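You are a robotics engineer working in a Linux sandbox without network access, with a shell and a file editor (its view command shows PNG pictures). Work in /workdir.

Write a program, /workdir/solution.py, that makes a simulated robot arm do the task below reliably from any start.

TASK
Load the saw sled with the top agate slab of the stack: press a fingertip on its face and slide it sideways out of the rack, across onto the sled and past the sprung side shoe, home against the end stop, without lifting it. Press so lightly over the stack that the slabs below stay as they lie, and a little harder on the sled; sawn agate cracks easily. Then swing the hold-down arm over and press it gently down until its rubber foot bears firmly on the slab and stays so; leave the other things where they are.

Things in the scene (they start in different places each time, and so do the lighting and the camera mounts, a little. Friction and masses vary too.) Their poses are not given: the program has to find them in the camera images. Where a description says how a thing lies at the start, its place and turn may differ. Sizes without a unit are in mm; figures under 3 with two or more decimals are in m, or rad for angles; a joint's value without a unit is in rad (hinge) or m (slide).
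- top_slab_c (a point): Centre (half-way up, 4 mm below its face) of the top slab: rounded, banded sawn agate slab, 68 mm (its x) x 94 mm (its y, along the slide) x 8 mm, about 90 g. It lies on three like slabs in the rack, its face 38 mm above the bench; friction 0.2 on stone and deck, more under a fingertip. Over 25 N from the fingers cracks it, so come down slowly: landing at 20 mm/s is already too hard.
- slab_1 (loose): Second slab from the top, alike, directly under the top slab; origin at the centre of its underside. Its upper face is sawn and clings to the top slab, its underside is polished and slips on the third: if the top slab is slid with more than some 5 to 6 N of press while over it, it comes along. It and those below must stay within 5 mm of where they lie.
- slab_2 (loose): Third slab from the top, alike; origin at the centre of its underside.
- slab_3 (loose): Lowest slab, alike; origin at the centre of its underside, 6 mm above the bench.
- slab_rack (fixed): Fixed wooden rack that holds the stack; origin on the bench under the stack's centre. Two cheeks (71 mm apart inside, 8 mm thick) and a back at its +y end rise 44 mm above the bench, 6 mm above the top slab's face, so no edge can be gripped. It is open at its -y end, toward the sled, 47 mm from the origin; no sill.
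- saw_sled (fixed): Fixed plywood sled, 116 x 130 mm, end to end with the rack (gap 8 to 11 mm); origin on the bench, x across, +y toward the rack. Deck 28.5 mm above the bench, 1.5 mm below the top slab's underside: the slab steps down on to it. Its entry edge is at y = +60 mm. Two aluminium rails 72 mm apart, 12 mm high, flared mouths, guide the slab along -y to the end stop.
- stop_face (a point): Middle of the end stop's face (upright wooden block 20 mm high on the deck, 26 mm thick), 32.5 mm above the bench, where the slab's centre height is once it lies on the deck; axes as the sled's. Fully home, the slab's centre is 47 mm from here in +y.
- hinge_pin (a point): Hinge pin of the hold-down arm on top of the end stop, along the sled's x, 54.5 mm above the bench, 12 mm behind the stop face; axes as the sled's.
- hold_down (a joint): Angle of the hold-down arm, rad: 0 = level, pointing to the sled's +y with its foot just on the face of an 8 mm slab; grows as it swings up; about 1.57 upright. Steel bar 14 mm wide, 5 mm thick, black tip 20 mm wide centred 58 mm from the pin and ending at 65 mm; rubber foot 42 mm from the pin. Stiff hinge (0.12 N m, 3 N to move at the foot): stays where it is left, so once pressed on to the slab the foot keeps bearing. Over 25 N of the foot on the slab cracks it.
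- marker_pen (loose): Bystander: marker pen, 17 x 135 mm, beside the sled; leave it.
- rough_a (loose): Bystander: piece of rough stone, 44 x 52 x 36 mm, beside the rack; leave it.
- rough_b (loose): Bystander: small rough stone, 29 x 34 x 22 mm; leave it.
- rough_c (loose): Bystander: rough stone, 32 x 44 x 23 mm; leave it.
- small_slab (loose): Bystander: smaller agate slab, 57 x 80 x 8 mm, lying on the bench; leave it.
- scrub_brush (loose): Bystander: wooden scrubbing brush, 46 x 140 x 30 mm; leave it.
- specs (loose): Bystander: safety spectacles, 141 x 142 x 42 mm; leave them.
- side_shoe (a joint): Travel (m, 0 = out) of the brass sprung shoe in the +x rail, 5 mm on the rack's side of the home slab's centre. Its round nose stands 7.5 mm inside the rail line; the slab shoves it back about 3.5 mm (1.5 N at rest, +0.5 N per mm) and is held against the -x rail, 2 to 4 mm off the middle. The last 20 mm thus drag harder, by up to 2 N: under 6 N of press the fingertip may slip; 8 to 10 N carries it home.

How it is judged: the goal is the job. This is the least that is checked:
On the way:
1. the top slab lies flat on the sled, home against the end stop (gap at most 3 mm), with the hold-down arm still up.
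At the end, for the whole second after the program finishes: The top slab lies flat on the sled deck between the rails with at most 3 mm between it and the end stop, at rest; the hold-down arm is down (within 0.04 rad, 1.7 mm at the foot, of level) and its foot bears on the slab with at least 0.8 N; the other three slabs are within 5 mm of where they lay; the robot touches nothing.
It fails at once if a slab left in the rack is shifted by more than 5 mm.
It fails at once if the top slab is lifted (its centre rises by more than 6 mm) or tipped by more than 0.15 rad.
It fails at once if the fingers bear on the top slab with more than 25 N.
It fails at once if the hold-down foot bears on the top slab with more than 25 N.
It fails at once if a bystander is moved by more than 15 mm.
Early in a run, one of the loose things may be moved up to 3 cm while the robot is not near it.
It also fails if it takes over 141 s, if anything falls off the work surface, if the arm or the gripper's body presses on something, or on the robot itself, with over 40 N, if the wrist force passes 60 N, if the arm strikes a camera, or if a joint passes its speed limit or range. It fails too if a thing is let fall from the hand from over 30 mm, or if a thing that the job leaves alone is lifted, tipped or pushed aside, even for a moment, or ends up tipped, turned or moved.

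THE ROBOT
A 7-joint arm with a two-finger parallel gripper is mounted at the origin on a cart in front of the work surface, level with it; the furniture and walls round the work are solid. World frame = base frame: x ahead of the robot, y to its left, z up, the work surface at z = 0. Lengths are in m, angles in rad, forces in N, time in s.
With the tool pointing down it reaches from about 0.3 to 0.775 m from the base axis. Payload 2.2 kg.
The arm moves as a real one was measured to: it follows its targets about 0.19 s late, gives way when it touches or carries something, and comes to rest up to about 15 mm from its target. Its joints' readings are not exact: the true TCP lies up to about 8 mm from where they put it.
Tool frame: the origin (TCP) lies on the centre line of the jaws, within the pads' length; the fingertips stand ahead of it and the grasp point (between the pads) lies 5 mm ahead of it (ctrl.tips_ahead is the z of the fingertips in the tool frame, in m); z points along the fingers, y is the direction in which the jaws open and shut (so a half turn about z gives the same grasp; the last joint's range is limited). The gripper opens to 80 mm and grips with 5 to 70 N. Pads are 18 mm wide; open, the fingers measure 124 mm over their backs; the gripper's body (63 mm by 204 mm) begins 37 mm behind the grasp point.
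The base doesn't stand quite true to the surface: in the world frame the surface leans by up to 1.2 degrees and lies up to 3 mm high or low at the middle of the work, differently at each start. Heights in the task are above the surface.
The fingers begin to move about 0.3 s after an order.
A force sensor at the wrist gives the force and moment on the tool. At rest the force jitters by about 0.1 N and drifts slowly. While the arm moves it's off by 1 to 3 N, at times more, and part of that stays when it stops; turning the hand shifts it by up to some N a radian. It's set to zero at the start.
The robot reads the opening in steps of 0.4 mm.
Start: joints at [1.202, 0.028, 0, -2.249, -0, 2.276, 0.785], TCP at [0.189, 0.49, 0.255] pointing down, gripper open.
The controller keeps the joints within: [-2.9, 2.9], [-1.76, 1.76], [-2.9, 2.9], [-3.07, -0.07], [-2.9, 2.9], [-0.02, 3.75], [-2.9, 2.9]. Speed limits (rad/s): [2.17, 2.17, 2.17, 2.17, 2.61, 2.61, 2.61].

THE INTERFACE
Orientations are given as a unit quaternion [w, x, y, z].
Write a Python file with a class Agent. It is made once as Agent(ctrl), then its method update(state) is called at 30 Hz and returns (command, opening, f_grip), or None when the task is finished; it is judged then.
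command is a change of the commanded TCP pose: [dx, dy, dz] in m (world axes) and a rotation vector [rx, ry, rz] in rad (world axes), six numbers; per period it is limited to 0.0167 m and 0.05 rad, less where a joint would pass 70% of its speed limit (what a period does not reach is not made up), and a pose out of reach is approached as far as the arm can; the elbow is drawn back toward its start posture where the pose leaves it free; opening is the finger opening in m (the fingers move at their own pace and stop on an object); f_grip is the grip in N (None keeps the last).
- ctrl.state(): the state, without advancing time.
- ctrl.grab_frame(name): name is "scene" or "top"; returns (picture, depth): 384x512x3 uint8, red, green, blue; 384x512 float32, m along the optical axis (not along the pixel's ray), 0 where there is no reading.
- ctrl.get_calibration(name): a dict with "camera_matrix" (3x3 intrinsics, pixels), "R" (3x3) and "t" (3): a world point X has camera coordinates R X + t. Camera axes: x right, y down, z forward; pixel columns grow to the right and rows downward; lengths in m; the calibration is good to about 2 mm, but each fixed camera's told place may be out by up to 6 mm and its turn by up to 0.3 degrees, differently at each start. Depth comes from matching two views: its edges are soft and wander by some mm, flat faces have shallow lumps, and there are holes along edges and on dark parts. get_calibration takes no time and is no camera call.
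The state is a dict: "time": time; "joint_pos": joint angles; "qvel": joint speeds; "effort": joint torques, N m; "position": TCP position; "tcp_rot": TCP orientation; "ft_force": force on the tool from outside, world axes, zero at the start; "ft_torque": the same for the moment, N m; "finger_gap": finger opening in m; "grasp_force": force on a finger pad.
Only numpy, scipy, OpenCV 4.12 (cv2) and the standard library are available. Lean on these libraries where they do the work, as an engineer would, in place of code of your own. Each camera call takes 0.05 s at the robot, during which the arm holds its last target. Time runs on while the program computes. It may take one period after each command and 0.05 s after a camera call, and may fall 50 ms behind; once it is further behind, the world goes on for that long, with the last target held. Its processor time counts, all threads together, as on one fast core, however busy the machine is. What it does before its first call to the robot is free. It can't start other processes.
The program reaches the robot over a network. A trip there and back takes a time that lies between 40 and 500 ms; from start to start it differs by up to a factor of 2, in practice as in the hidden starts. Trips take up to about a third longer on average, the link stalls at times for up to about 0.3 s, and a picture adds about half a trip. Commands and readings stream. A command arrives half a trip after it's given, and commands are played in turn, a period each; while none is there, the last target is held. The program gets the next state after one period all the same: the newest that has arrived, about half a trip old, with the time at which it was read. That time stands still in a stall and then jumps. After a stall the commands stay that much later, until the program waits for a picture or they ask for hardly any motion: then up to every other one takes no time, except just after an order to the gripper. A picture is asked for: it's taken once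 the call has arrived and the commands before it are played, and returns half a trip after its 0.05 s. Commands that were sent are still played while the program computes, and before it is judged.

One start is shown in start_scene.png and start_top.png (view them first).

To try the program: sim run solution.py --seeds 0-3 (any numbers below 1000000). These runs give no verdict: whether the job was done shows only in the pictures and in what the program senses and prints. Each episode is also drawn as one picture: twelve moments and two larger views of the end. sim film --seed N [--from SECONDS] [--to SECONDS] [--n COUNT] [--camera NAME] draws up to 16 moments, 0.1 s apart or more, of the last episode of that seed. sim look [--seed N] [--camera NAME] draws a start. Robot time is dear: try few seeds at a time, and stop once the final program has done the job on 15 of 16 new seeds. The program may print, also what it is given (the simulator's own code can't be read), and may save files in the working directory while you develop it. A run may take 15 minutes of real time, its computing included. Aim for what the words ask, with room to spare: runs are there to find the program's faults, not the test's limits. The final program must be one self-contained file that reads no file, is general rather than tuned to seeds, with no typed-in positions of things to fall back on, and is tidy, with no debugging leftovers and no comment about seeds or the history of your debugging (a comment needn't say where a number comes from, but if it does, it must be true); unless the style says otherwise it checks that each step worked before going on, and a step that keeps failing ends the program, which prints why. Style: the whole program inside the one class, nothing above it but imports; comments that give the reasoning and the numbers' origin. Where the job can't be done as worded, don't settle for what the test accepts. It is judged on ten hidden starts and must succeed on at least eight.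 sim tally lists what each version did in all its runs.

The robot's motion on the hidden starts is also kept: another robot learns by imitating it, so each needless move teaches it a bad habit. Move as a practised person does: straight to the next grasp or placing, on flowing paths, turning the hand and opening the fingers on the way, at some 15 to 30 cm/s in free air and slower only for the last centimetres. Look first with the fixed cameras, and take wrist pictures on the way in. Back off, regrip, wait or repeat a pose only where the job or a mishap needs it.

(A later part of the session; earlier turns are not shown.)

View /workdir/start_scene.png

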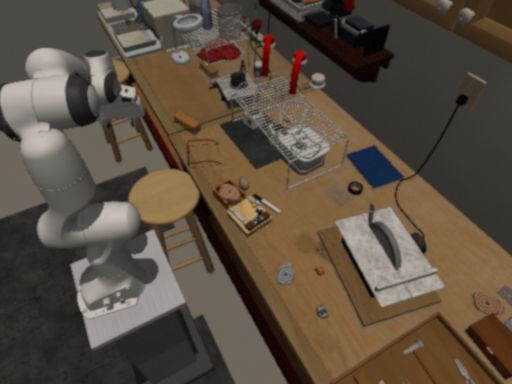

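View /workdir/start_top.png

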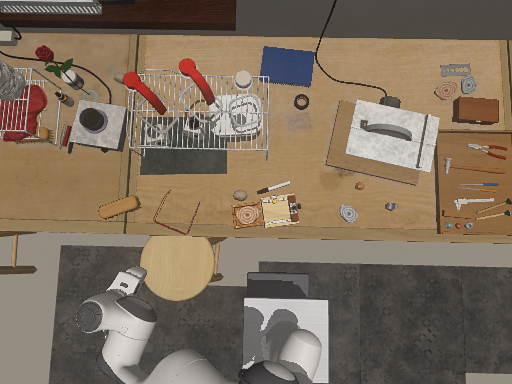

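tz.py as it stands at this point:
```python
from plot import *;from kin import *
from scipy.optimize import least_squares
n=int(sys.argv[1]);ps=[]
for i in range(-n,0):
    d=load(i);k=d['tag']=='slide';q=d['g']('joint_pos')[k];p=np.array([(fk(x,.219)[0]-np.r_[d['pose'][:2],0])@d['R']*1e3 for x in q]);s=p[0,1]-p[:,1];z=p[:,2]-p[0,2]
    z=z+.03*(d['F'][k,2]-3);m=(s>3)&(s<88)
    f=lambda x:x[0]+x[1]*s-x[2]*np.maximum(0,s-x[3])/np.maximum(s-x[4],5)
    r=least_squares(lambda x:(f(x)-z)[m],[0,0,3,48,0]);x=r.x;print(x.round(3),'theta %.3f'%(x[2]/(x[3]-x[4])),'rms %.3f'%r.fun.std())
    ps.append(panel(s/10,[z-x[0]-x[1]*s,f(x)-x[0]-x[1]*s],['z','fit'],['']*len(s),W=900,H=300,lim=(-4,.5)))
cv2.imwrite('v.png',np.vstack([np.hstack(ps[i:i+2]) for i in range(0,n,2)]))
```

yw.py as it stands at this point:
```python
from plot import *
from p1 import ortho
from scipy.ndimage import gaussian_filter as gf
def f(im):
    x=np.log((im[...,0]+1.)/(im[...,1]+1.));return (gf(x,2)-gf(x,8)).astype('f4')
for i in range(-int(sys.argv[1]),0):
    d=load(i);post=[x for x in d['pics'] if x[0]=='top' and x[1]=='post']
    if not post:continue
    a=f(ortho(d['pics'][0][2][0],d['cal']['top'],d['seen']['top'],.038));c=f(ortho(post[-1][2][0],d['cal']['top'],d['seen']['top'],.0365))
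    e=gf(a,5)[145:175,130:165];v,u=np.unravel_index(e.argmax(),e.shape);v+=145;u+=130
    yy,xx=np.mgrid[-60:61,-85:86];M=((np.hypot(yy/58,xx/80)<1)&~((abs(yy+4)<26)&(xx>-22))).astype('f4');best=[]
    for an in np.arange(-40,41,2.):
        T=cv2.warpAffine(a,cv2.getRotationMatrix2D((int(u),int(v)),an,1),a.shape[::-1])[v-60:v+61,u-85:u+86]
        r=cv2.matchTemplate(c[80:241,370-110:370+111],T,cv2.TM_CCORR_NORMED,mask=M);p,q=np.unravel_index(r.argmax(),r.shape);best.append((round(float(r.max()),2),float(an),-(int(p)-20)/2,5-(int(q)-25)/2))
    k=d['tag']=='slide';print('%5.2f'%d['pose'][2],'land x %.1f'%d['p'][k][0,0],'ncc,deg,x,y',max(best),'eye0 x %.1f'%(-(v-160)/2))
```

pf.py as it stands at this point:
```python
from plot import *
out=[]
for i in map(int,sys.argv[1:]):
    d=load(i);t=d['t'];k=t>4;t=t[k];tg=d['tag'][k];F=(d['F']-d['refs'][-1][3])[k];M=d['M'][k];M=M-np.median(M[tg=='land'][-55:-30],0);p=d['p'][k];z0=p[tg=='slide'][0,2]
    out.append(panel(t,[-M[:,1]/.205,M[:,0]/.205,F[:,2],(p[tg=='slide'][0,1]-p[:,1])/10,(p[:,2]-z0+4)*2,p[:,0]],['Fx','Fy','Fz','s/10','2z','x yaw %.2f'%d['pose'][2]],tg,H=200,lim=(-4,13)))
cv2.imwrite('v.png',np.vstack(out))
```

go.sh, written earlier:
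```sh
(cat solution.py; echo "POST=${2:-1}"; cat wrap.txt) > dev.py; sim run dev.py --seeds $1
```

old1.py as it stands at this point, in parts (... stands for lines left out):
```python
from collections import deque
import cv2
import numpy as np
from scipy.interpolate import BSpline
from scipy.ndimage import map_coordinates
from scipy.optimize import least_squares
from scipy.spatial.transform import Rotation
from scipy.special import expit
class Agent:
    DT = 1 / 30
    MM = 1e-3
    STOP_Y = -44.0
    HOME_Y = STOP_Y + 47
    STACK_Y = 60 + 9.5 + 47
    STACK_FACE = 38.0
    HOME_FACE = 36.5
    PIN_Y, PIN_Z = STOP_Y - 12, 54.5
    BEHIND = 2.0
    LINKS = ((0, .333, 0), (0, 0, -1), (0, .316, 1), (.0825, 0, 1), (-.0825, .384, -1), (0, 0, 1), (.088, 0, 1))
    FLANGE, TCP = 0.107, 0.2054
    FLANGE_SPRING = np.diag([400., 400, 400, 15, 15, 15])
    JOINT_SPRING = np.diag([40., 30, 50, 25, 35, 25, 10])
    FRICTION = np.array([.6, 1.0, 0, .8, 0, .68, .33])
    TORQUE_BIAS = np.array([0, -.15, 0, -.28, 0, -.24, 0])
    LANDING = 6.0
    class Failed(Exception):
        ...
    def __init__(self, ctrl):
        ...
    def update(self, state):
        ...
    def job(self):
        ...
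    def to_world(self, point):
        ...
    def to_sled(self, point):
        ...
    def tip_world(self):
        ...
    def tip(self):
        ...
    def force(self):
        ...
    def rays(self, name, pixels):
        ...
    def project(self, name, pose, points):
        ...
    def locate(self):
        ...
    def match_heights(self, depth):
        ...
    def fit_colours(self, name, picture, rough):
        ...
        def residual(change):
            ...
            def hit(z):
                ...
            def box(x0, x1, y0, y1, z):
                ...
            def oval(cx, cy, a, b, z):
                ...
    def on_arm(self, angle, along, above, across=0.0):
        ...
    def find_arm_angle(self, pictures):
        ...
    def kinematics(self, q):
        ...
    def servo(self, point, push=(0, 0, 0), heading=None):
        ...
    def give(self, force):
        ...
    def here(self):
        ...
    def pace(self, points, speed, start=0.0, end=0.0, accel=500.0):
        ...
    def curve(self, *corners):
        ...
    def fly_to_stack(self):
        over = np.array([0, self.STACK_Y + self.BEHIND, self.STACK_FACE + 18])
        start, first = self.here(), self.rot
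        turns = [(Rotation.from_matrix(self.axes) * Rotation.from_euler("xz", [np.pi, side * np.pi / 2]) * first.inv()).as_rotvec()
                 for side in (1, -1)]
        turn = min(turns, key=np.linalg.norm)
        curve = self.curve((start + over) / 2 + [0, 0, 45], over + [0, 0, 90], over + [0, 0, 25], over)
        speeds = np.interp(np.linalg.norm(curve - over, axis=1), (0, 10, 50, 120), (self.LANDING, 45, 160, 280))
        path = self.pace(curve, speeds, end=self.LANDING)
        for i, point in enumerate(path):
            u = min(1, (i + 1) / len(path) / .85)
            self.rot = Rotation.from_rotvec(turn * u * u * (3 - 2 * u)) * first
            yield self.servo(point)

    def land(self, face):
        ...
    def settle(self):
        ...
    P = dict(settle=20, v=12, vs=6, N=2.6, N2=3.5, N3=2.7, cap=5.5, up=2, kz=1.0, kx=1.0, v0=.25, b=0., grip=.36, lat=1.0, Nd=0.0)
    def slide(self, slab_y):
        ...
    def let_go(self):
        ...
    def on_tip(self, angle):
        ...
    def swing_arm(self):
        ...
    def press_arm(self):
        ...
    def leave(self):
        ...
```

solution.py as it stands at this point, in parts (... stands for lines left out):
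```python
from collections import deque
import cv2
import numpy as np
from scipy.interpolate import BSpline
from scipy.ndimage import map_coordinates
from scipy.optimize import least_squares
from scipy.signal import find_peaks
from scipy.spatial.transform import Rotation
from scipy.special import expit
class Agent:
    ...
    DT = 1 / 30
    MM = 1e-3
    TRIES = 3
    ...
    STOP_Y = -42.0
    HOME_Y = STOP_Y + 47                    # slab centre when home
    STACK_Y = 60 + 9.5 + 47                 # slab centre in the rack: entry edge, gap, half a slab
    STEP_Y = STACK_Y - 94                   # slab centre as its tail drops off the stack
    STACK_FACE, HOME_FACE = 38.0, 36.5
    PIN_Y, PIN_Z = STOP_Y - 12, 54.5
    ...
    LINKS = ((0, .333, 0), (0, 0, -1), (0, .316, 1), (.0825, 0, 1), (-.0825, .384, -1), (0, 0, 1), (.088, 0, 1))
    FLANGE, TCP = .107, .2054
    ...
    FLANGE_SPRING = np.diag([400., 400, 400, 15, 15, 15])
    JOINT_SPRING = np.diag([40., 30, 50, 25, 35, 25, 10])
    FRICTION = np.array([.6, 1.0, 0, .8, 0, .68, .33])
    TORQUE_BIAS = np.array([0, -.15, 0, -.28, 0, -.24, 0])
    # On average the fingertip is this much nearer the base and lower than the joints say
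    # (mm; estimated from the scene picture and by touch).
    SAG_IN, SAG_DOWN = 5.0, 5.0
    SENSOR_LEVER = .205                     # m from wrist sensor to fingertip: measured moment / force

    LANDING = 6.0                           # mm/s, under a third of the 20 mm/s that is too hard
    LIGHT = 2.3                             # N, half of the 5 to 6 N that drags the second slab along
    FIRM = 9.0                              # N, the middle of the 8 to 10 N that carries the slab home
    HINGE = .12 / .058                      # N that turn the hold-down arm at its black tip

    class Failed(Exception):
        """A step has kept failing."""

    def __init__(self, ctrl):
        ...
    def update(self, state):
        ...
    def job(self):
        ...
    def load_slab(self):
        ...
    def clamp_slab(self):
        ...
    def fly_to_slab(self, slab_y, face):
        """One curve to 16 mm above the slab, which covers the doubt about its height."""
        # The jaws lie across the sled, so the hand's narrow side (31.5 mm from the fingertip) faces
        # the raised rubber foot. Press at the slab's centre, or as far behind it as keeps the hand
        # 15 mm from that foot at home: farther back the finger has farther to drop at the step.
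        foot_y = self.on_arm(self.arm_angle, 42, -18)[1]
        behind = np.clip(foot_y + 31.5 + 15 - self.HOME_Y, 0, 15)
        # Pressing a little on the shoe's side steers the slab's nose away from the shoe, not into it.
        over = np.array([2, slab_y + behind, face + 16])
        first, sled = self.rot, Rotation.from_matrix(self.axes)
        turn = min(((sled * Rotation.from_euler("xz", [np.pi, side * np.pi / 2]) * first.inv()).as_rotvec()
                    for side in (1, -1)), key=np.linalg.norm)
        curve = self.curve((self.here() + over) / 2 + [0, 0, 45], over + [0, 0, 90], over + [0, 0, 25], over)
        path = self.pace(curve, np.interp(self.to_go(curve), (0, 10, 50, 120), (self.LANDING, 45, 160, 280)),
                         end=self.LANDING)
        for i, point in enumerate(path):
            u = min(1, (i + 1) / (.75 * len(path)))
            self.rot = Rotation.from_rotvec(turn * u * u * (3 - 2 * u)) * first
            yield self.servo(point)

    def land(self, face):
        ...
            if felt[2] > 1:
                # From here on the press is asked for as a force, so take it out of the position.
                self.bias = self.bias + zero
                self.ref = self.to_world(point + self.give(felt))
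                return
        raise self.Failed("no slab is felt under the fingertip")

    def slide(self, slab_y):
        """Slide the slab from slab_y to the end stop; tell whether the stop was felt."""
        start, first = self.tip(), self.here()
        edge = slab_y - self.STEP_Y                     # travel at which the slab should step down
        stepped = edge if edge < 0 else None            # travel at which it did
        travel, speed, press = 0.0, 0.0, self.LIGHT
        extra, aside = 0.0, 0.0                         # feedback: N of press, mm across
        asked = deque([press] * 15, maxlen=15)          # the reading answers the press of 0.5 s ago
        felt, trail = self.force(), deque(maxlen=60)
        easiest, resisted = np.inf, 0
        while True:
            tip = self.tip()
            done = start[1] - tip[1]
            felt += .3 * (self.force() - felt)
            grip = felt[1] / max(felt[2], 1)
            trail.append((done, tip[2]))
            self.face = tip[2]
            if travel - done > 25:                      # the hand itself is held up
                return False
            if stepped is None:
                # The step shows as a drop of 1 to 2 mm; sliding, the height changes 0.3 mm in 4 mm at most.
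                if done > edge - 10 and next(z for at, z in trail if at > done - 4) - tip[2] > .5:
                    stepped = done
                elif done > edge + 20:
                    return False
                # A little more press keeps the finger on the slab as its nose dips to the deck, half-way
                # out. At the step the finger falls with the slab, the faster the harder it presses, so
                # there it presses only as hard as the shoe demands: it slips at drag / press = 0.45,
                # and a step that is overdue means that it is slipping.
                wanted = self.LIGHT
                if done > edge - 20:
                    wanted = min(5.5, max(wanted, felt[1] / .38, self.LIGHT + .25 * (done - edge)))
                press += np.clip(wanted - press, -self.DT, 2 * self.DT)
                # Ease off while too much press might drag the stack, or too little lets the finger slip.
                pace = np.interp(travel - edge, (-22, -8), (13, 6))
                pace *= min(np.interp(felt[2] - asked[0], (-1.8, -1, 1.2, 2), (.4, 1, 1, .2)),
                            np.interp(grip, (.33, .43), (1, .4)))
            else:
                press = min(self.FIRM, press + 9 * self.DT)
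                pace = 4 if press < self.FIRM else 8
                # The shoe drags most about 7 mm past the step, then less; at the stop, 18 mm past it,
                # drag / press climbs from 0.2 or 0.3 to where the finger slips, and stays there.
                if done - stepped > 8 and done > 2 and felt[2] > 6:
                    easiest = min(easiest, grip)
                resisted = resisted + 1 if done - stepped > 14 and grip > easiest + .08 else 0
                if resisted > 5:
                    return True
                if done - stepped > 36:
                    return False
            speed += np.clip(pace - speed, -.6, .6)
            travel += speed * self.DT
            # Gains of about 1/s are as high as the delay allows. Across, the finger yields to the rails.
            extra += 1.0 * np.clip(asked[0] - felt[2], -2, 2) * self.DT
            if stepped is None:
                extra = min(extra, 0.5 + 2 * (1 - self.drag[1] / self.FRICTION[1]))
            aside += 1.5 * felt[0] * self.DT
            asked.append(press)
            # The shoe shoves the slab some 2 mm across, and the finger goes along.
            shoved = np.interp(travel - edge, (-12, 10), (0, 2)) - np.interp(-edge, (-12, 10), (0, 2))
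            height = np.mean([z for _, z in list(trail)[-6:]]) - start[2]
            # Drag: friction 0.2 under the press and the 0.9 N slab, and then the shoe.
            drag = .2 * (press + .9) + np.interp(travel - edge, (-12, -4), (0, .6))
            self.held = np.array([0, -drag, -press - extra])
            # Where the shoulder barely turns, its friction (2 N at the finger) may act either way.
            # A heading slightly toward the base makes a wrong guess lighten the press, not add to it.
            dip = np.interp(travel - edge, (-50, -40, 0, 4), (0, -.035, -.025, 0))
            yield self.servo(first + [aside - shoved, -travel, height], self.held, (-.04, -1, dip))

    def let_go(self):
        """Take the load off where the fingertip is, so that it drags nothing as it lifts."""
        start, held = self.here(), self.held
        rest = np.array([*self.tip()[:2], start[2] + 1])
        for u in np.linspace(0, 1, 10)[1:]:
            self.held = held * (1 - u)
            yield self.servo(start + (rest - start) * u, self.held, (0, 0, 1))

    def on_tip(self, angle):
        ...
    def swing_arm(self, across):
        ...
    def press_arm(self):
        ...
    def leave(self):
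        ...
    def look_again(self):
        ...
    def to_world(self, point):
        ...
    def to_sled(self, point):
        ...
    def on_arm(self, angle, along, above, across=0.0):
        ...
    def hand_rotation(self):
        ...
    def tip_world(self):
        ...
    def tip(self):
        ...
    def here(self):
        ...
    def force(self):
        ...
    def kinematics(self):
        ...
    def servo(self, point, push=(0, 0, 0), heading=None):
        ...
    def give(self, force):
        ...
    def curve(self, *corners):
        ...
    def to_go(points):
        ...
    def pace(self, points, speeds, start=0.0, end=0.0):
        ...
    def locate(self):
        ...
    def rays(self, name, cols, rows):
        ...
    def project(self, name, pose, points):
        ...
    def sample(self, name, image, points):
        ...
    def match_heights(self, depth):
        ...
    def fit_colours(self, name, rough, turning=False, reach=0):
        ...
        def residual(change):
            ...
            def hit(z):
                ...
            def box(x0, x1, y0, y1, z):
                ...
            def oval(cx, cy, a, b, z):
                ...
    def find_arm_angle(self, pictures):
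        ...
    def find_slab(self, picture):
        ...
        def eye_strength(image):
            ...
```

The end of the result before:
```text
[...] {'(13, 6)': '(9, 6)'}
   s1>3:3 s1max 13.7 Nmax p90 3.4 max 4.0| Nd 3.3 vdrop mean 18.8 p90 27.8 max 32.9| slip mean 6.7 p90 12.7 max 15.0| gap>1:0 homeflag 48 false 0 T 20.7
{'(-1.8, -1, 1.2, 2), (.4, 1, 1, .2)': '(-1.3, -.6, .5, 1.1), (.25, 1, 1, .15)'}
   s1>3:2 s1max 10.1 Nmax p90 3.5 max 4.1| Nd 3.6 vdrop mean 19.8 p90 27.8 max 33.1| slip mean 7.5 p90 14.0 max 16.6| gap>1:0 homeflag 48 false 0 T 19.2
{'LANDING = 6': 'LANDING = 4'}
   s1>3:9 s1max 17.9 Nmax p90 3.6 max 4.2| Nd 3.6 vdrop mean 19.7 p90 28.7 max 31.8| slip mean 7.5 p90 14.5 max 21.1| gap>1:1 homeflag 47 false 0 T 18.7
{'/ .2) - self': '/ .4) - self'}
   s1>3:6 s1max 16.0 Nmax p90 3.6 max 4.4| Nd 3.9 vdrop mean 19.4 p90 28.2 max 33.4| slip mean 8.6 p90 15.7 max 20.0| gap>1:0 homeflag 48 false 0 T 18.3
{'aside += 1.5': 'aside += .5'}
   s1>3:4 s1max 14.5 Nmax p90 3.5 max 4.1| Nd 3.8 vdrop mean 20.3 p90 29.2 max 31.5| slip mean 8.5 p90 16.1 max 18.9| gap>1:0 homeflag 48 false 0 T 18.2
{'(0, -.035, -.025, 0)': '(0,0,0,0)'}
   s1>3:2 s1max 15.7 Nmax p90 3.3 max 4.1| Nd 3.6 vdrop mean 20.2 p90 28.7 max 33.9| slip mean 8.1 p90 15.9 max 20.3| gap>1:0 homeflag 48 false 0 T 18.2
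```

```bash
cd /workdir; python - <<'E'
s=open('solution.py').read()
def rep(a,b):
    global s
    assert a in s,a
    s=s.replace(a,b)
rep("""            if stepped is None:
                extra = min(extra, 0.5 + 2 * (1 - self.drag[1] / self.FRICTION[1]))
""","")
rep("(-1.8, -1, 1.2, 2), (.4, 1, 1, .2)","(-1.3, -.6, .5, 1.1), (.25, 1, 1, .15)")
rep("(-.04, -1","(-.08, -1");rep("(13, 6)","(11, 6)");rep("LIGHT = 2.3","LIGHT = 2.2")
open('solution.py','w').write(s)
E
python off.py ""
```

View /workdir/v.png

```text
rho lag s1 Nmax Nd vdrop slip gap home T
[[-0.35 15.    0.16  2.79  5.7  24.02  7.36 -0.08  1.   20.6 ]
 [-0.28 14.    0.    2.09  1.98  7.89  9.5  -0.1   1.   18.47]
 [-0.27 14.    0.03  2.61  2.84 11.14  6.82 -0.1   1.   19.47]
 [-0.26 15.    0.    2.38  2.41  7.03  6.64 -0.1   1.   18.23]
 [-0.26 19.    0.03  2.7   2.94  8.72  6.11 -0.09  1.   18.93]
 [-0.24 19.    0.01  3.    2.96  8.14  5.96 -0.09  1.   20.57]
 [-0.24 19.    0.03  2.55  2.26  7.56  5.67 -0.08  1.   19.13]
 [-0.22 15.    0.02  2.6   2.55  8.1   4.31 -0.07  1.   18.5 ]
 [-0.19 15.    0.01  2.45  2.82  8.62  5.35 -0.1   1.   18.33]
 [-0.13 14.    0.01  2.29  3.86 25.17 11.51 -0.09  1.   20.9 ]
 [-0.12 17.    0.2   2.86  5.21 29.25 12.87 -0.06  1.   22.73]
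 [-0.11 18.    0.02  2.64  2.58 21.39  4.05 -0.07  1.   20.97]
 [-0.07 19.    0.    2.21  5.09 26.65 14.97 -0.08  1.   22.07]
 [-0.05 13.    3.98  3.4   4.47 25.69 11.16 -0.08  1.   21.4 ]
 [-0.02 12.    0.    2.47  5.25 28.62 13.7  -0.07  1.   21.5 ]
 [-0.01 11.    0.    2.46  4.03 26.26 11.32 -0.11  1.   21.73]
 [ 0.05 16.    0.    3.19  5.14 30.19 13.3  -0.08  1.   24.43]
 [ 0.05 14.    0.01  3.25  3.8  11.56  5.88 -0.11  1.   20.6 ]
 [ 0.08 14.    0.    3.08  4.4  25.92 11.83 -0.09  1.   22.27]
 [ 0.09 16.    0.    2.84  2.19 15.66  2.47 -0.1   1.   18.57]
 [ 0.1  11.    0.05  3.06  2.7  21.8   6.88 -0.07  1.   19.43]
 [ 0.11 14.    0.    2.73  3.1  21.63  3.66 -0.11  1.   18.97]
 [ 0.12 18.    0.06  2.49  1.93 15.61  6.07 -0.09  1.   19.97]
 [ 0.19 15.    0.92  3.8   3.43 18.45  4.46 -0.09  1.   20.13]]
```

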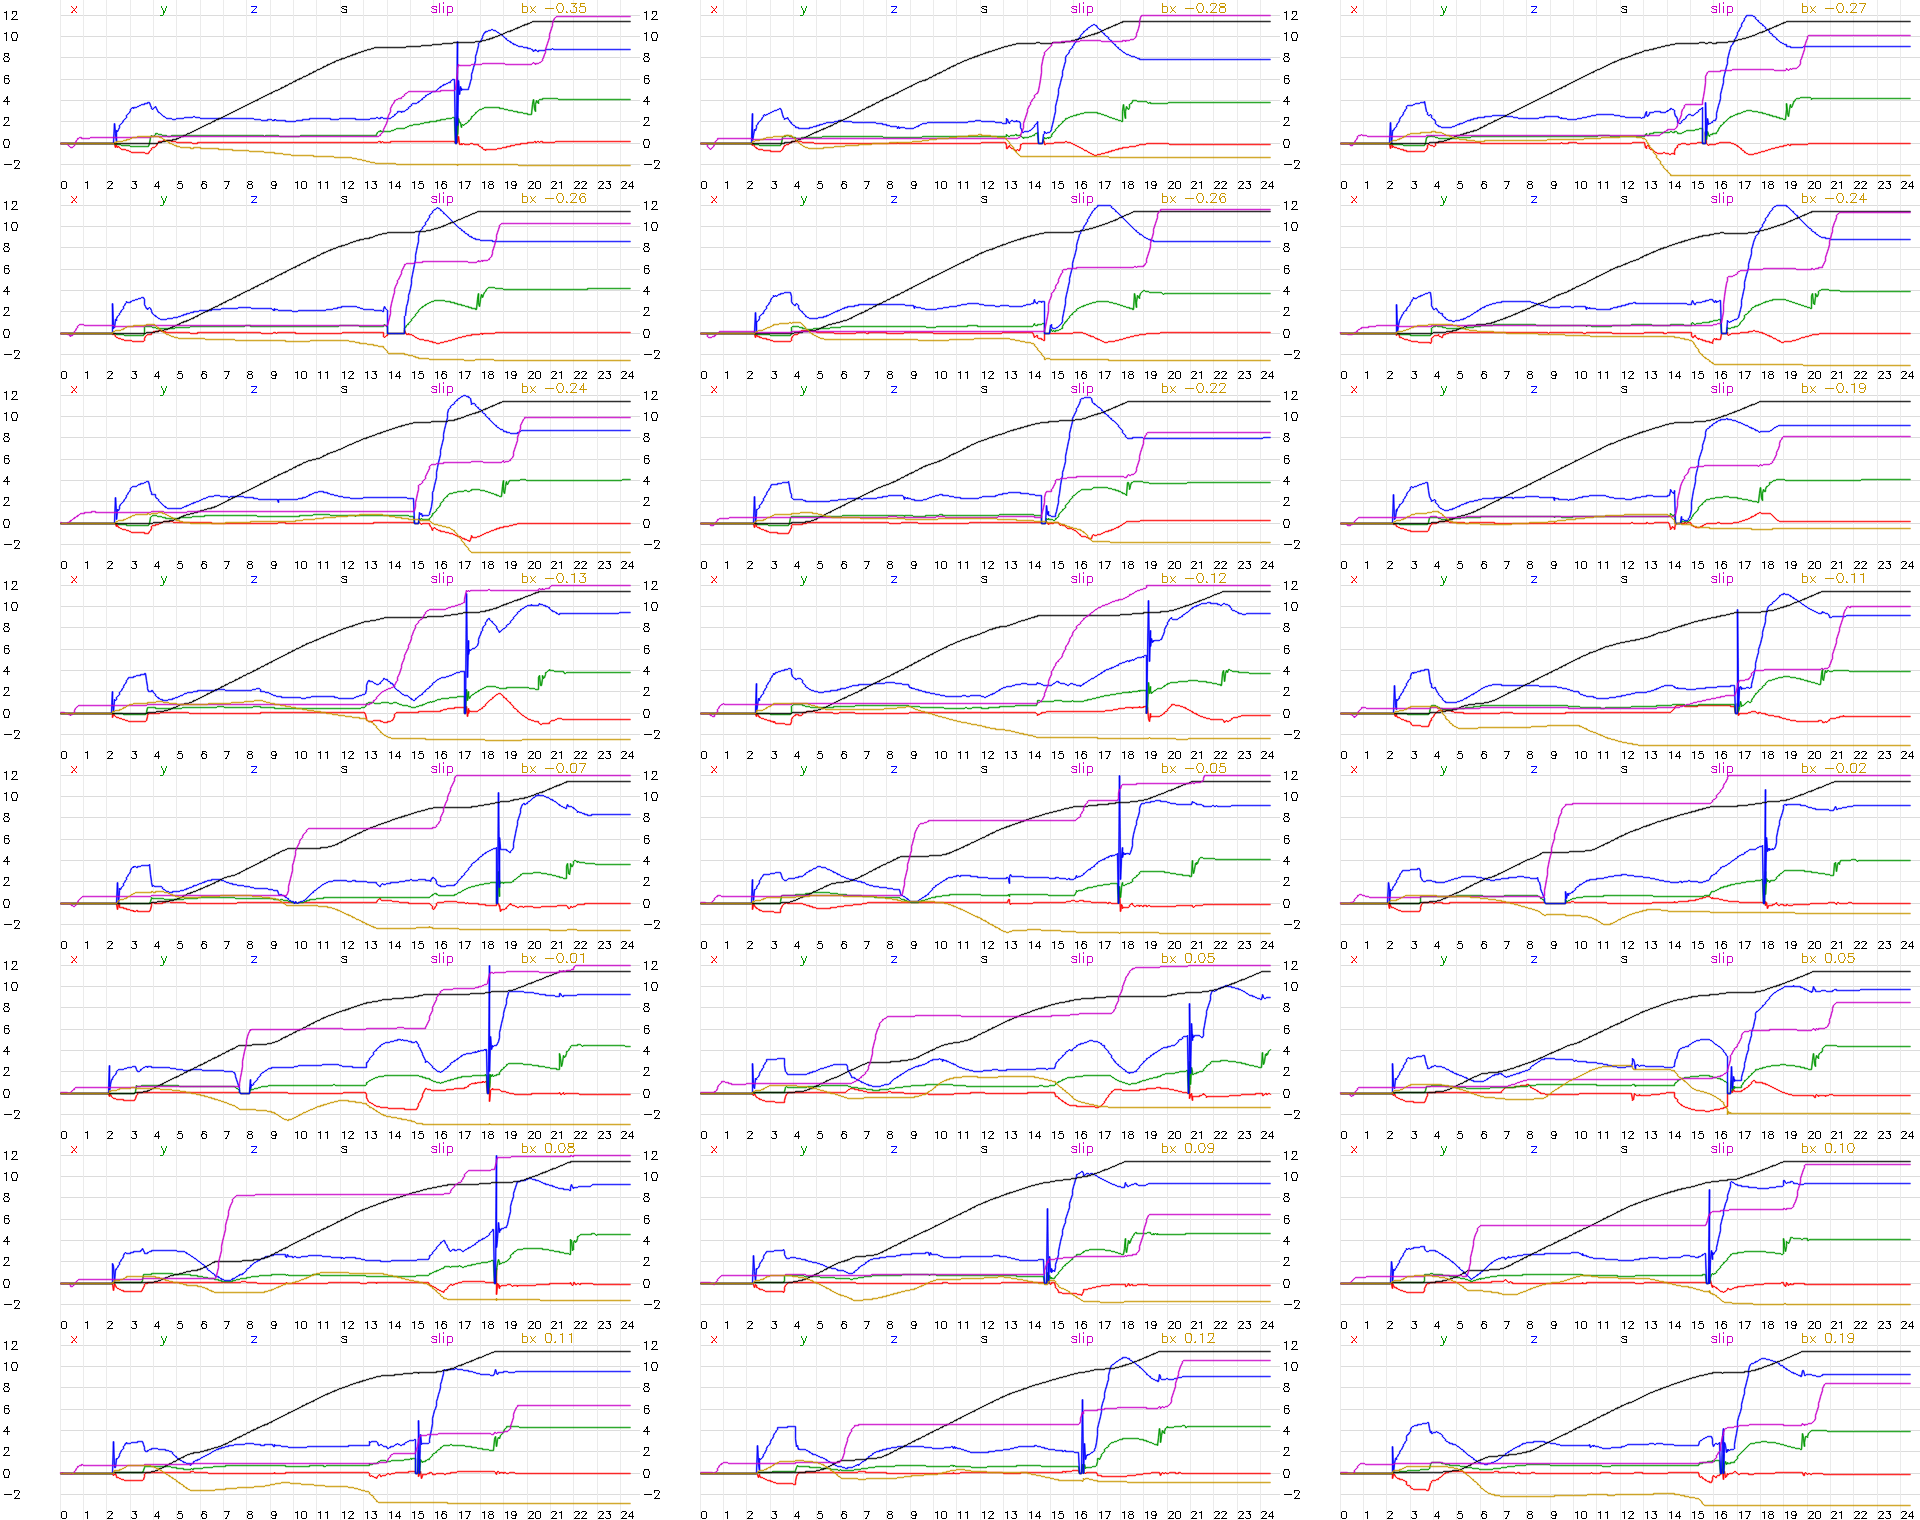

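```bash
cd /workdir; python - <<'E'
s=open('solution.py').read()
a=s.index("    def slide(self");b=s.index("    def let_go")
s=s[:a]+'''    def slide(self, slab_y):
        """Slide the slab from slab_y to the end stop; tell whether the stop was felt."""
        start, first = self.tip(), self.here()
        edge = slab_y - self.STEP_Y                     # travel at which the slab should step down
        stepped = edge if edge < 0 else None            # travel at which it did
        travel, speed, press = 0.0, 0.0, self.LIGHT
        extra, aside = 0.0, 0.0                         # feedback: N of press, mm across
        felt, trail = self.force(), deque(maxlen=60)
        asked = deque([felt[2]] * 15, maxlen=15)        # the reading answers the press of 0.5 s ago
        easiest, resisted = np.inf, 0
        while True:
            tip = self.tip()
            done = start[1] - tip[1]
            felt += .3 * (self.force() - felt)
            grip = felt[1] / max(felt[2], 1)            # the finger was measured to slip at 0.41 to 0.55
            trail.append((done, tip[2]))
            self.face = tip[2]
            if travel - done > 25:                      # the hand itself is held up
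                return False
            if stepped is None:
                # The step shows as a drop of 1 to 2 mm; sliding, the height changes 0.3 mm in 4 mm at most.
                if done > edge - 10 and next(z for at, z in trail if at > done - 4) - tip[2] > .5:
                    stepped = done
                elif done > edge + 22:
                    return False
                # At the step the finger falls with the slab, the faster the harder it presses. So until
                # then the press rises only as the shoe demands, or if the step is long overdue.
                wanted = self.LIGHT
                if done > edge - 20:
                    wanted = min(5.5, max(wanted, felt[1] / .36, wanted + .3 * (done - edge - 8)))
                press += np.clip(wanted - press, -self.DT, 2 * self.DT)
                # Ease off while too much press might drag the stack, or too little lets the finger slip.
                pace = np.interp(travel - edge, (-22, -8), (11, 6))
                pace *= min(np.interp(felt[2] - press, (-1.3, -.6, .5, 1.1), (.25, 1, 1, .15)),
                            np.interp(grip, (.35, .45), (1, .4)))
            else:
                press = min(self.FIRM, press + 9 * self.DT)
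                pace = 3 if press < self.FIRM else 8
                # The shoe drags most about 7 mm past the step; at the stop, 18 mm past it, grip climbs
                # from 0.2 or 0.3 to where the finger slips, and stays there.
                if done - stepped > 8 and done > 2 and felt[2] > 6:
                    easiest = min(easiest, grip)
                blocked = done - stepped > 14 and grip > np.clip(.4, easiest + .06, easiest + .15)
                resisted = resisted + 1 if blocked else 0
                if resisted > 5:
                    return True
                if done - stepped > 36:
                    return False
            speed += np.clip(pace - speed, -.6, .6)
            travel += speed * self.DT
            # Gains of about 1/s are as high as the delay allows, and a fast change of press is not
            # trimmed, since the delay is not known well enough. Across, the finger yields to the rails.
            if abs(press - asked[0]) < 1.2:
                extra += 1.0 * np.clip(asked[0] - felt[2], -2, 2) * self.DT
            aside += 1.5 * felt[0] * self.DT
            asked.append(press)
            # The shoe shoves the slab some 2 mm across, and the finger goes along.
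            shoved = np.interp(travel - edge, (-12, 10), (0, 2)) - np.interp(-edge, (-12, 10), (0, 2))
            height = np.mean([z for _, z in list(trail)[-6:]]) - start[2]
            # Drag: friction 0.2 under the press and the 0.9 N slab, and then the shoe.
            drag = .2 * (press + .9) + np.interp(travel - edge, (-12, -4), (0, .6))
            self.held = np.array([0, -drag, -press - extra])
            # Where the shoulder barely turns, its friction (2 N at the finger) may act either way.
            # A heading slightly toward the base makes a wrong guess lighten the press, not add to it.
            # From half-way out the finger sinks, the slab's nose having dipped on to the deck.
            dip = np.interp(travel - edge, (-50, -40, 0, 4), (0, -.035, -.025, 0))
            yield self.servo(first + [aside - shoved, -travel, height], self.held, (-.08, -1, dip))

'''+s[b:]
def rep(a,b):
    global s
    assert a in s,a
    s=s.replace(a,b)
rep("""        # Pressing a little on the shoe's side steers the slab's nose away from the shoe, not into it.
        over = np.array([2,""","""        over = np.array([0,""")
rep("# N, half of the 5 to 6 N that drags the second slab along","# N: under 1 the finger slips, near 4 the second slab may come along")
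open('solution.py','w').write(s)
E
python off.py "" "'LIGHT = 2.2':'LIGHT = 2.4'" "'LIGHT = 2.2':'LIGHT = 2.0'" "'(11, 6)':'(8, 6)'" "'(-.08, -1':'(-.03, -1'" "'extra += 1.0':'extra += 1.4'" "'aside += 1.5':'aside += 2.5'" "'(-50, -40, 0, 4), (0, -.035, -.025, 0)':'(-56, -48, -20, 0, 4), (0, -.07, -.04,-.025, 0)'" "'(-12, 10), (0, 2)':'(-30, -5), (0, 2)'" "'/ .2) - self':'/ .1) - self'" "'/ .36':'/ .39'" "'speed, -.6, .6':'speed, -1.5, .6'"
```

```text
{}
   s1>3:3 s1max 9.6 Nmax p90 3.4 max 4.3| Nd 3.3 vdrop mean 17.6 p90 27.1 max 34.0| slip mean 8.2 p90 15.5 max 20.4| gap>1:0 homeflag 48 false 0 T 20.5
{'LIGHT = 2.2': 'LIGHT = 2.4'}
   s1>3:3 s1max 11.7 Nmax p90 3.6 max 4.5| Nd 3.4 vdrop mean 18.3 p90 27.2 max 34.3| slip mean 6.9 p90 13.2 max 19.8| gap>1:0 homeflag 48 false 0 T 20.1
{'LIGHT = 2.2': 'LIGHT = 2.0'}
   s1>3:2 s1max 7.7 Nmax p90 3.2 max 4.0| Nd 3.3 vdrop mean 17.5 p90 28.1 max 34.2| slip mean 9.4 p90 17.0 max 24.8| gap>1:1 homeflag 47 false 0 T 20.8
{'(11, 6)': '(8, 6)'}
   s1>3:2 s1max 6.8 Nmax p90 3.3 max 4.1| Nd 3.2 vdrop mean 17.5 p90 27.1 max 33.8| slip mean 6.7 p90 13.4 max 20.2| gap>1:0 homeflag 48 false 0 T 23.0
{'(-.08, -1': '(-.03, -1'}
   s1>3:2 s1max 7.6 Nmax p90 3.5 max 4.1| Nd 3.2 vdrop mean 18.6 p90 28.6 max 33.6| slip mean 8.4 p90 15.5 max 22.2| gap>1:0 homeflag 48 false 0 T 20.5
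{'extra += 1.0': 'extra += 1.4'}
   s1>3:3 s1max 8.7 Nmax p90 3.3 max 4.1| Nd 3.4 vdrop mean 17.8 p90 28.6 max 34.6| slip mean 7.7 p90 15.2 max 19.6| gap>1:0 homeflag 48 false 0 T 20.4
{'aside += 1.5': 'aside += 2.5'}
   s1>3:3 s1max 9.8 Nmax p90 3.4 max 4.2| Nd 3.3 vdrop mean 18.0 p90 27.5 max 34.2| slip mean 8.4 p90 15.5 max 20.8| gap>1:0 homeflag 48 false 0 T 20.6
{'(-50, -40, 0, 4), (0, -.035, -.025, 0)': '(-56, -48, -20, 0, 4), (0, -.07, -.04,-.025, 0)'}
   s1>3:12 s1max 9.6 Nmax p90 3.7 max 4.4| Nd 3.2 vdrop mean 17.2 p90 27.1 max 33.1| slip mean 8.4 p90 16.3 max 20.8| gap>1:0 homeflag 48 false 0 T 20.7
{'(-12, 10), (0, 2)': '(-30, -5), (0, 2)'}
   s1>3:3 s1max 9.6 Nmax p90 3.3 max 4.3| Nd 3.1 vdrop mean 17.0 p90 26.1 max 32.5| slip mean 8.3 p90 14.3 max 20.7| gap>1:0 homeflag 48 false 0 T 20.4
{'/ .2) - self': '/ .1) - self'}
   s1>3:4 s1max 9.6 Nmax p90 3.4 max 4.3| Nd 3.2 vdrop mean 17.3 p90 26.6 max 34.2| slip mean 7.6 p90 14.3 max 20.7| gap>1:0 homeflag 48 false 0 T 20.2
{'/ .36': '/ .39'}
   s1>3:3 s1max 9.6 Nmax p90 3.4 max 4.3| Nd 3.3 vdrop mean 17.3 p90 26.0 max 33.9| slip mean 8.7 p90 16.9 max 21.1| gap>1:0 homeflag 48 false 0 T 20.7
{'speed, -.6, .6': 'speed, -1.5, .6'}
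   s1>3:3 s1max 8.9 Nmax p90 3.4 max 4.3| Nd 3.3 vdrop mean 17.4 p90 27.7 max 34.1| slip mean 7.8 p90 15.2 max 20.1| gap>1:0 homeflag 48 false 0 T 20.7
```

```bash
cd /workdir; sed -i 's/(-12, 10), (0, 2)/(-22, 0), (0, 2)/g; s/(-50, -40, 0, 4), (0, -.035/(-46, -36, 0, 4), (0, -.035/; s/# The shoe shoves the slab some 2 mm across, and the finger goes along./# The shoe will hold the slab some 2 mm across, so the finger steers it there beforehand./' solution.py; sh go.sh 200,202,203,4 1 | grep -v drawn; python ev.py 4 s; mv v.png w.png; python tz.py 4 | grep -o 'theta.*' | xargs; python yw.py 4; sed -i 's/H=200/H=300/' pf.py; python pf.py -4 -3 -2 -1
```

View /workdir/v.png

```text
seed 200: ran (40.68 s, 0.62 s of it while the program computed)
  peaks (forces smoothed over 0.04 s; joint_speed as a share of its limit): {'wrist_N': 10.38, 'joint_speed': 0.39}
  printed:
    yaw 0.294 apart [-3.9 -5.1  0. ]
    slide from 116.5 land [  0.2 123.7  40.7] end [-6.2 -1.  38.4] home True
    arm 1.50 level err -0.22 [-1.1  0.3  7.3] True
    finished at 36.0
seed 202: ran (41.94 s, 0.7 s of it while the program computed)
  peaks (forces smoothed over 0.04 s; joint_speed as a share of its limit): {'wrist_N': 10.46, 'joint_speed': 0.36}
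  printed:
    yaw 0.123 apart [8.9 7.  0. ]
    slide from 116.5 land [  0.8 116.2  37. ] end [-6.4 -4.9 33.3] home True
    arm 1.68 level err -0.24 [-1.3  0.5  7.5] True
    finished at 37.2
seed 203: ran (37.15 s, 0.63 s of it while the program computed)
  peaks (forces smoothed over 0.04 s; joint_speed as a share of its limit): {'wrist_N': 10.46, 'joint_speed': 0.31}
  printed:
    yaw -0.168 apart [-10.3  12.7   0. ]
    slide from 116.5 land [  1.2 118.6  39.8] end [-3.6 -3.  37. ] home True
    arm 1.62 level err -0.34 [-1.6 -0.7  7.4] True
    finished at 32.5
seed 4: ran (38.0 s, 0.64 s of it while the program computed)
  peaks (forces smoothed over 0.04 s; joint_speed as a share of its limit): {'wrist_N': 10.47, 'joint_speed': 0.27}
  printed:
    yaw -0.265 apart [-1.8  1.6  0. ]
    slide from 116.5 land [  1.1 115.6  42.4] end [-3.3 -5.2 39.6] home True
    arm 1.84 level err -0.19 [-1.8 -0.6  7.4] True
    finished at 33.9
4 run
T 32.5 yaw -0.17 land z 44.8| N stack max 2.7 min 1.6| drop at 99 N 2.1 h 1.04 v 10 peak 3| Nmax 10.3 slab1 [-0.5  0.5] 0.97 top-home [-3.  5.] 0.2
T 33.9 yaw -0.27 land z 47.4| N stack max 2.6 min 1.5| drop at 98 N 3.6 h 1.00 v 17 peak 6| Nmax 9.9 slab1 [ 0.  -1.5] 0.95 top-home [-2.  -0.5] 0.5
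T 35.9 yaw  0.29 land z 45.7| N stack max 3.7 min 0.3| drop at 96 N 2.0 h 1.29 v 16 peak 3| Nmax 10.0 slab1 [ 0. -3.] 0.96 top-home [-3.5 -1. ] 0.47
T 37.1 yaw  0.12 land z 42.0| N stack max 3.1 min 0.9| drop at 96 N 5.8 h 1.05 v 24 peak 9| Nmax 9.8 slab1 [ 0. -1.] 0.97 top-home [-4.5  1. ] 0.41
theta 0.073 rms 0.022 theta 0.068 rms 0.014 theta 0.057 rms 0.018 theta 0.080 rms 0.013
-0.17 land x 1.2 ncc,deg,x,y (0.83, -26.0, -3.0, 7.5) eye0 x -0.5
-0.27 land x 1.0 ncc,deg,x,y (0.87, -4.0, -2.5, 7.5) eye0 x -0.5
 0.29 land x 0.2 ncc,deg,x,y (0.85, -20.0, -2.0, 7.0) eye0 x 1.0
 0.12 land x 0.8 ncc,deg,x,y (0.86, -14.0, -3.0, 6.5) eye0 x 1.0
```

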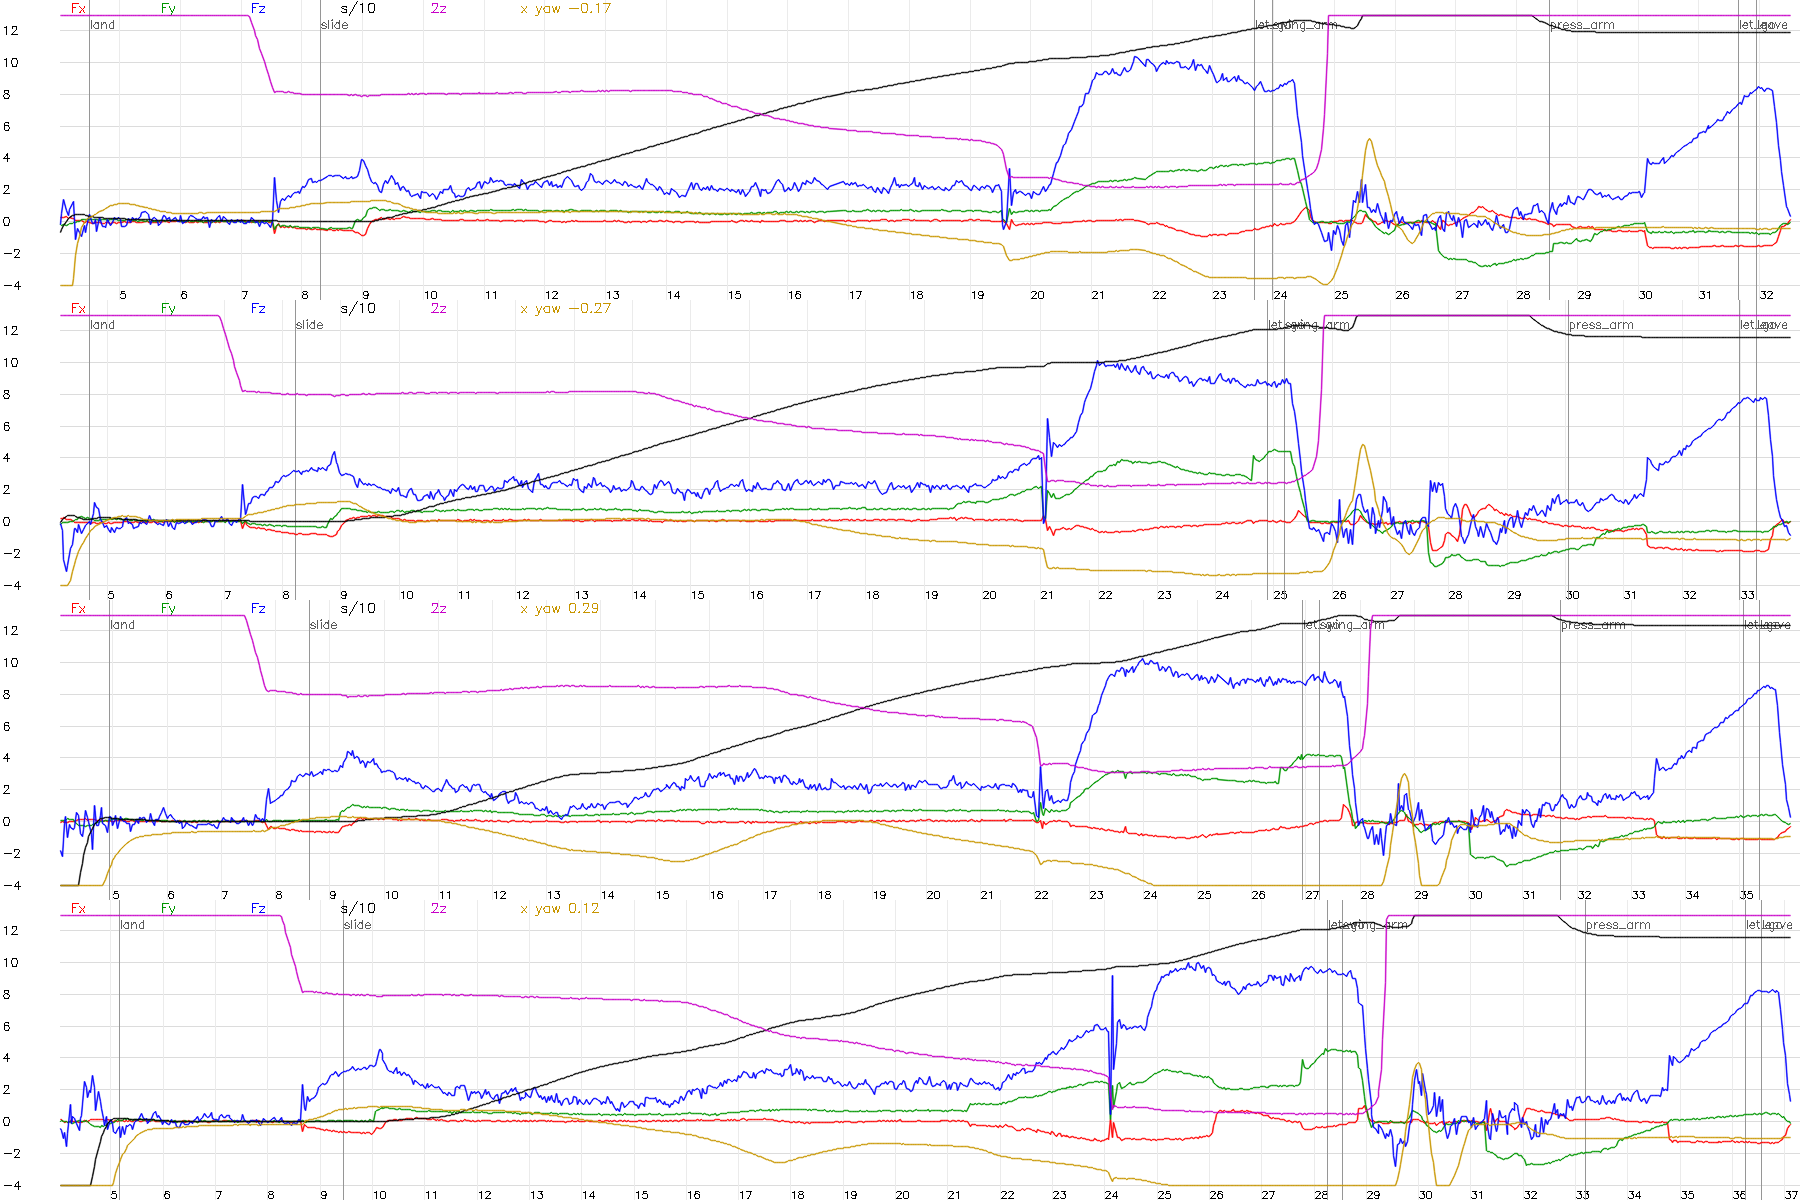

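```bash
cd /workdir; python - <<'E'
s=open('solution.py').read()
def rep(a,b):
    global s
    assert a in s,a
    s=s.replace(a,b)
rep("""        easiest, resisted = np.inf, 0
""","""        grips, easiest, resisted, firm = deque(maxlen=18), np.inf, 0, self.FIRM
""")
rep("            trail.append((done, tip[2]))\n","            grips.append(grip)\n            trail.append((done, tip[2]))\n")
rep("""                press = min(self.FIRM, press + 9 * self.DT)
                pace = 3 if press < self.FIRM else 8
""","""                press = min(firm, press + 9 * self.DT)
                pace = 3 if press < firm else 8
""")
rep("""                if resisted > 5:
                    return True
""","""                if resisted > 5:
                    # The stop comes suddenly. A slow climb may be a turned slab squeezing past the
                    # shoe: 3 N more will carry that on, whereas the stop still holds.
                    if grip - grips[0] > .1 or felt[2] > self.FIRM + 2.3:
                        return True
                    firm = self.FIRM + 3
""")
open('solution.py','w').write(s)
E
python off.py "" "'grips[0] > .1':'grips[0] > 9'"; sh go.sh 203 1 | grep -v drawn; python yw.py 1; python pf.py -1
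```

View /workdir/v.png

```text
{}
   s1>3:3 s1max 9.6 Nmax p90 3.3 max 4.3| Nd 3.1 vdrop mean 17.2 p90 24.7 max 33.1| slip mean 8.1 p90 14.4 max 20.6| gap>1:0 homeflag 48 false 0 T 20.4
{'grips[0] > .1': 'grips[0] > 9'}
   s1>3:3 s1max 9.6 Nmax p90 3.3 max 4.3| Nd 3.1 vdrop mean 17.2 p90 24.8 max 33.1| slip mean 8.1 p90 14.5 max 20.9| gap>1:0 homeflag 48 false 0 T 21.3
seed 203: ran (38.49 s, 0.58 s of it while the program computed)
  peaks (forces smoothed over 0.04 s; joint_speed as a share of its limit): {'wrist_N': 13.57, 'joint_speed': 0.31}
  printed:
    yaw -0.168 apart [-10.3  12.7   0. ]
    slide from 116.5 land [  1.2 118.6  39.8] end [ -3.6 -10.9  36.9] home True
    arm 1.62 level err -0.19 [-1.5 -0.7  7.3] True
    finished at 33.9
1 run
-0.17 land x 1.2 ncc,deg,x,y (0.82, -22.0, -3.0, 7.5) eye0 x -0.5
```

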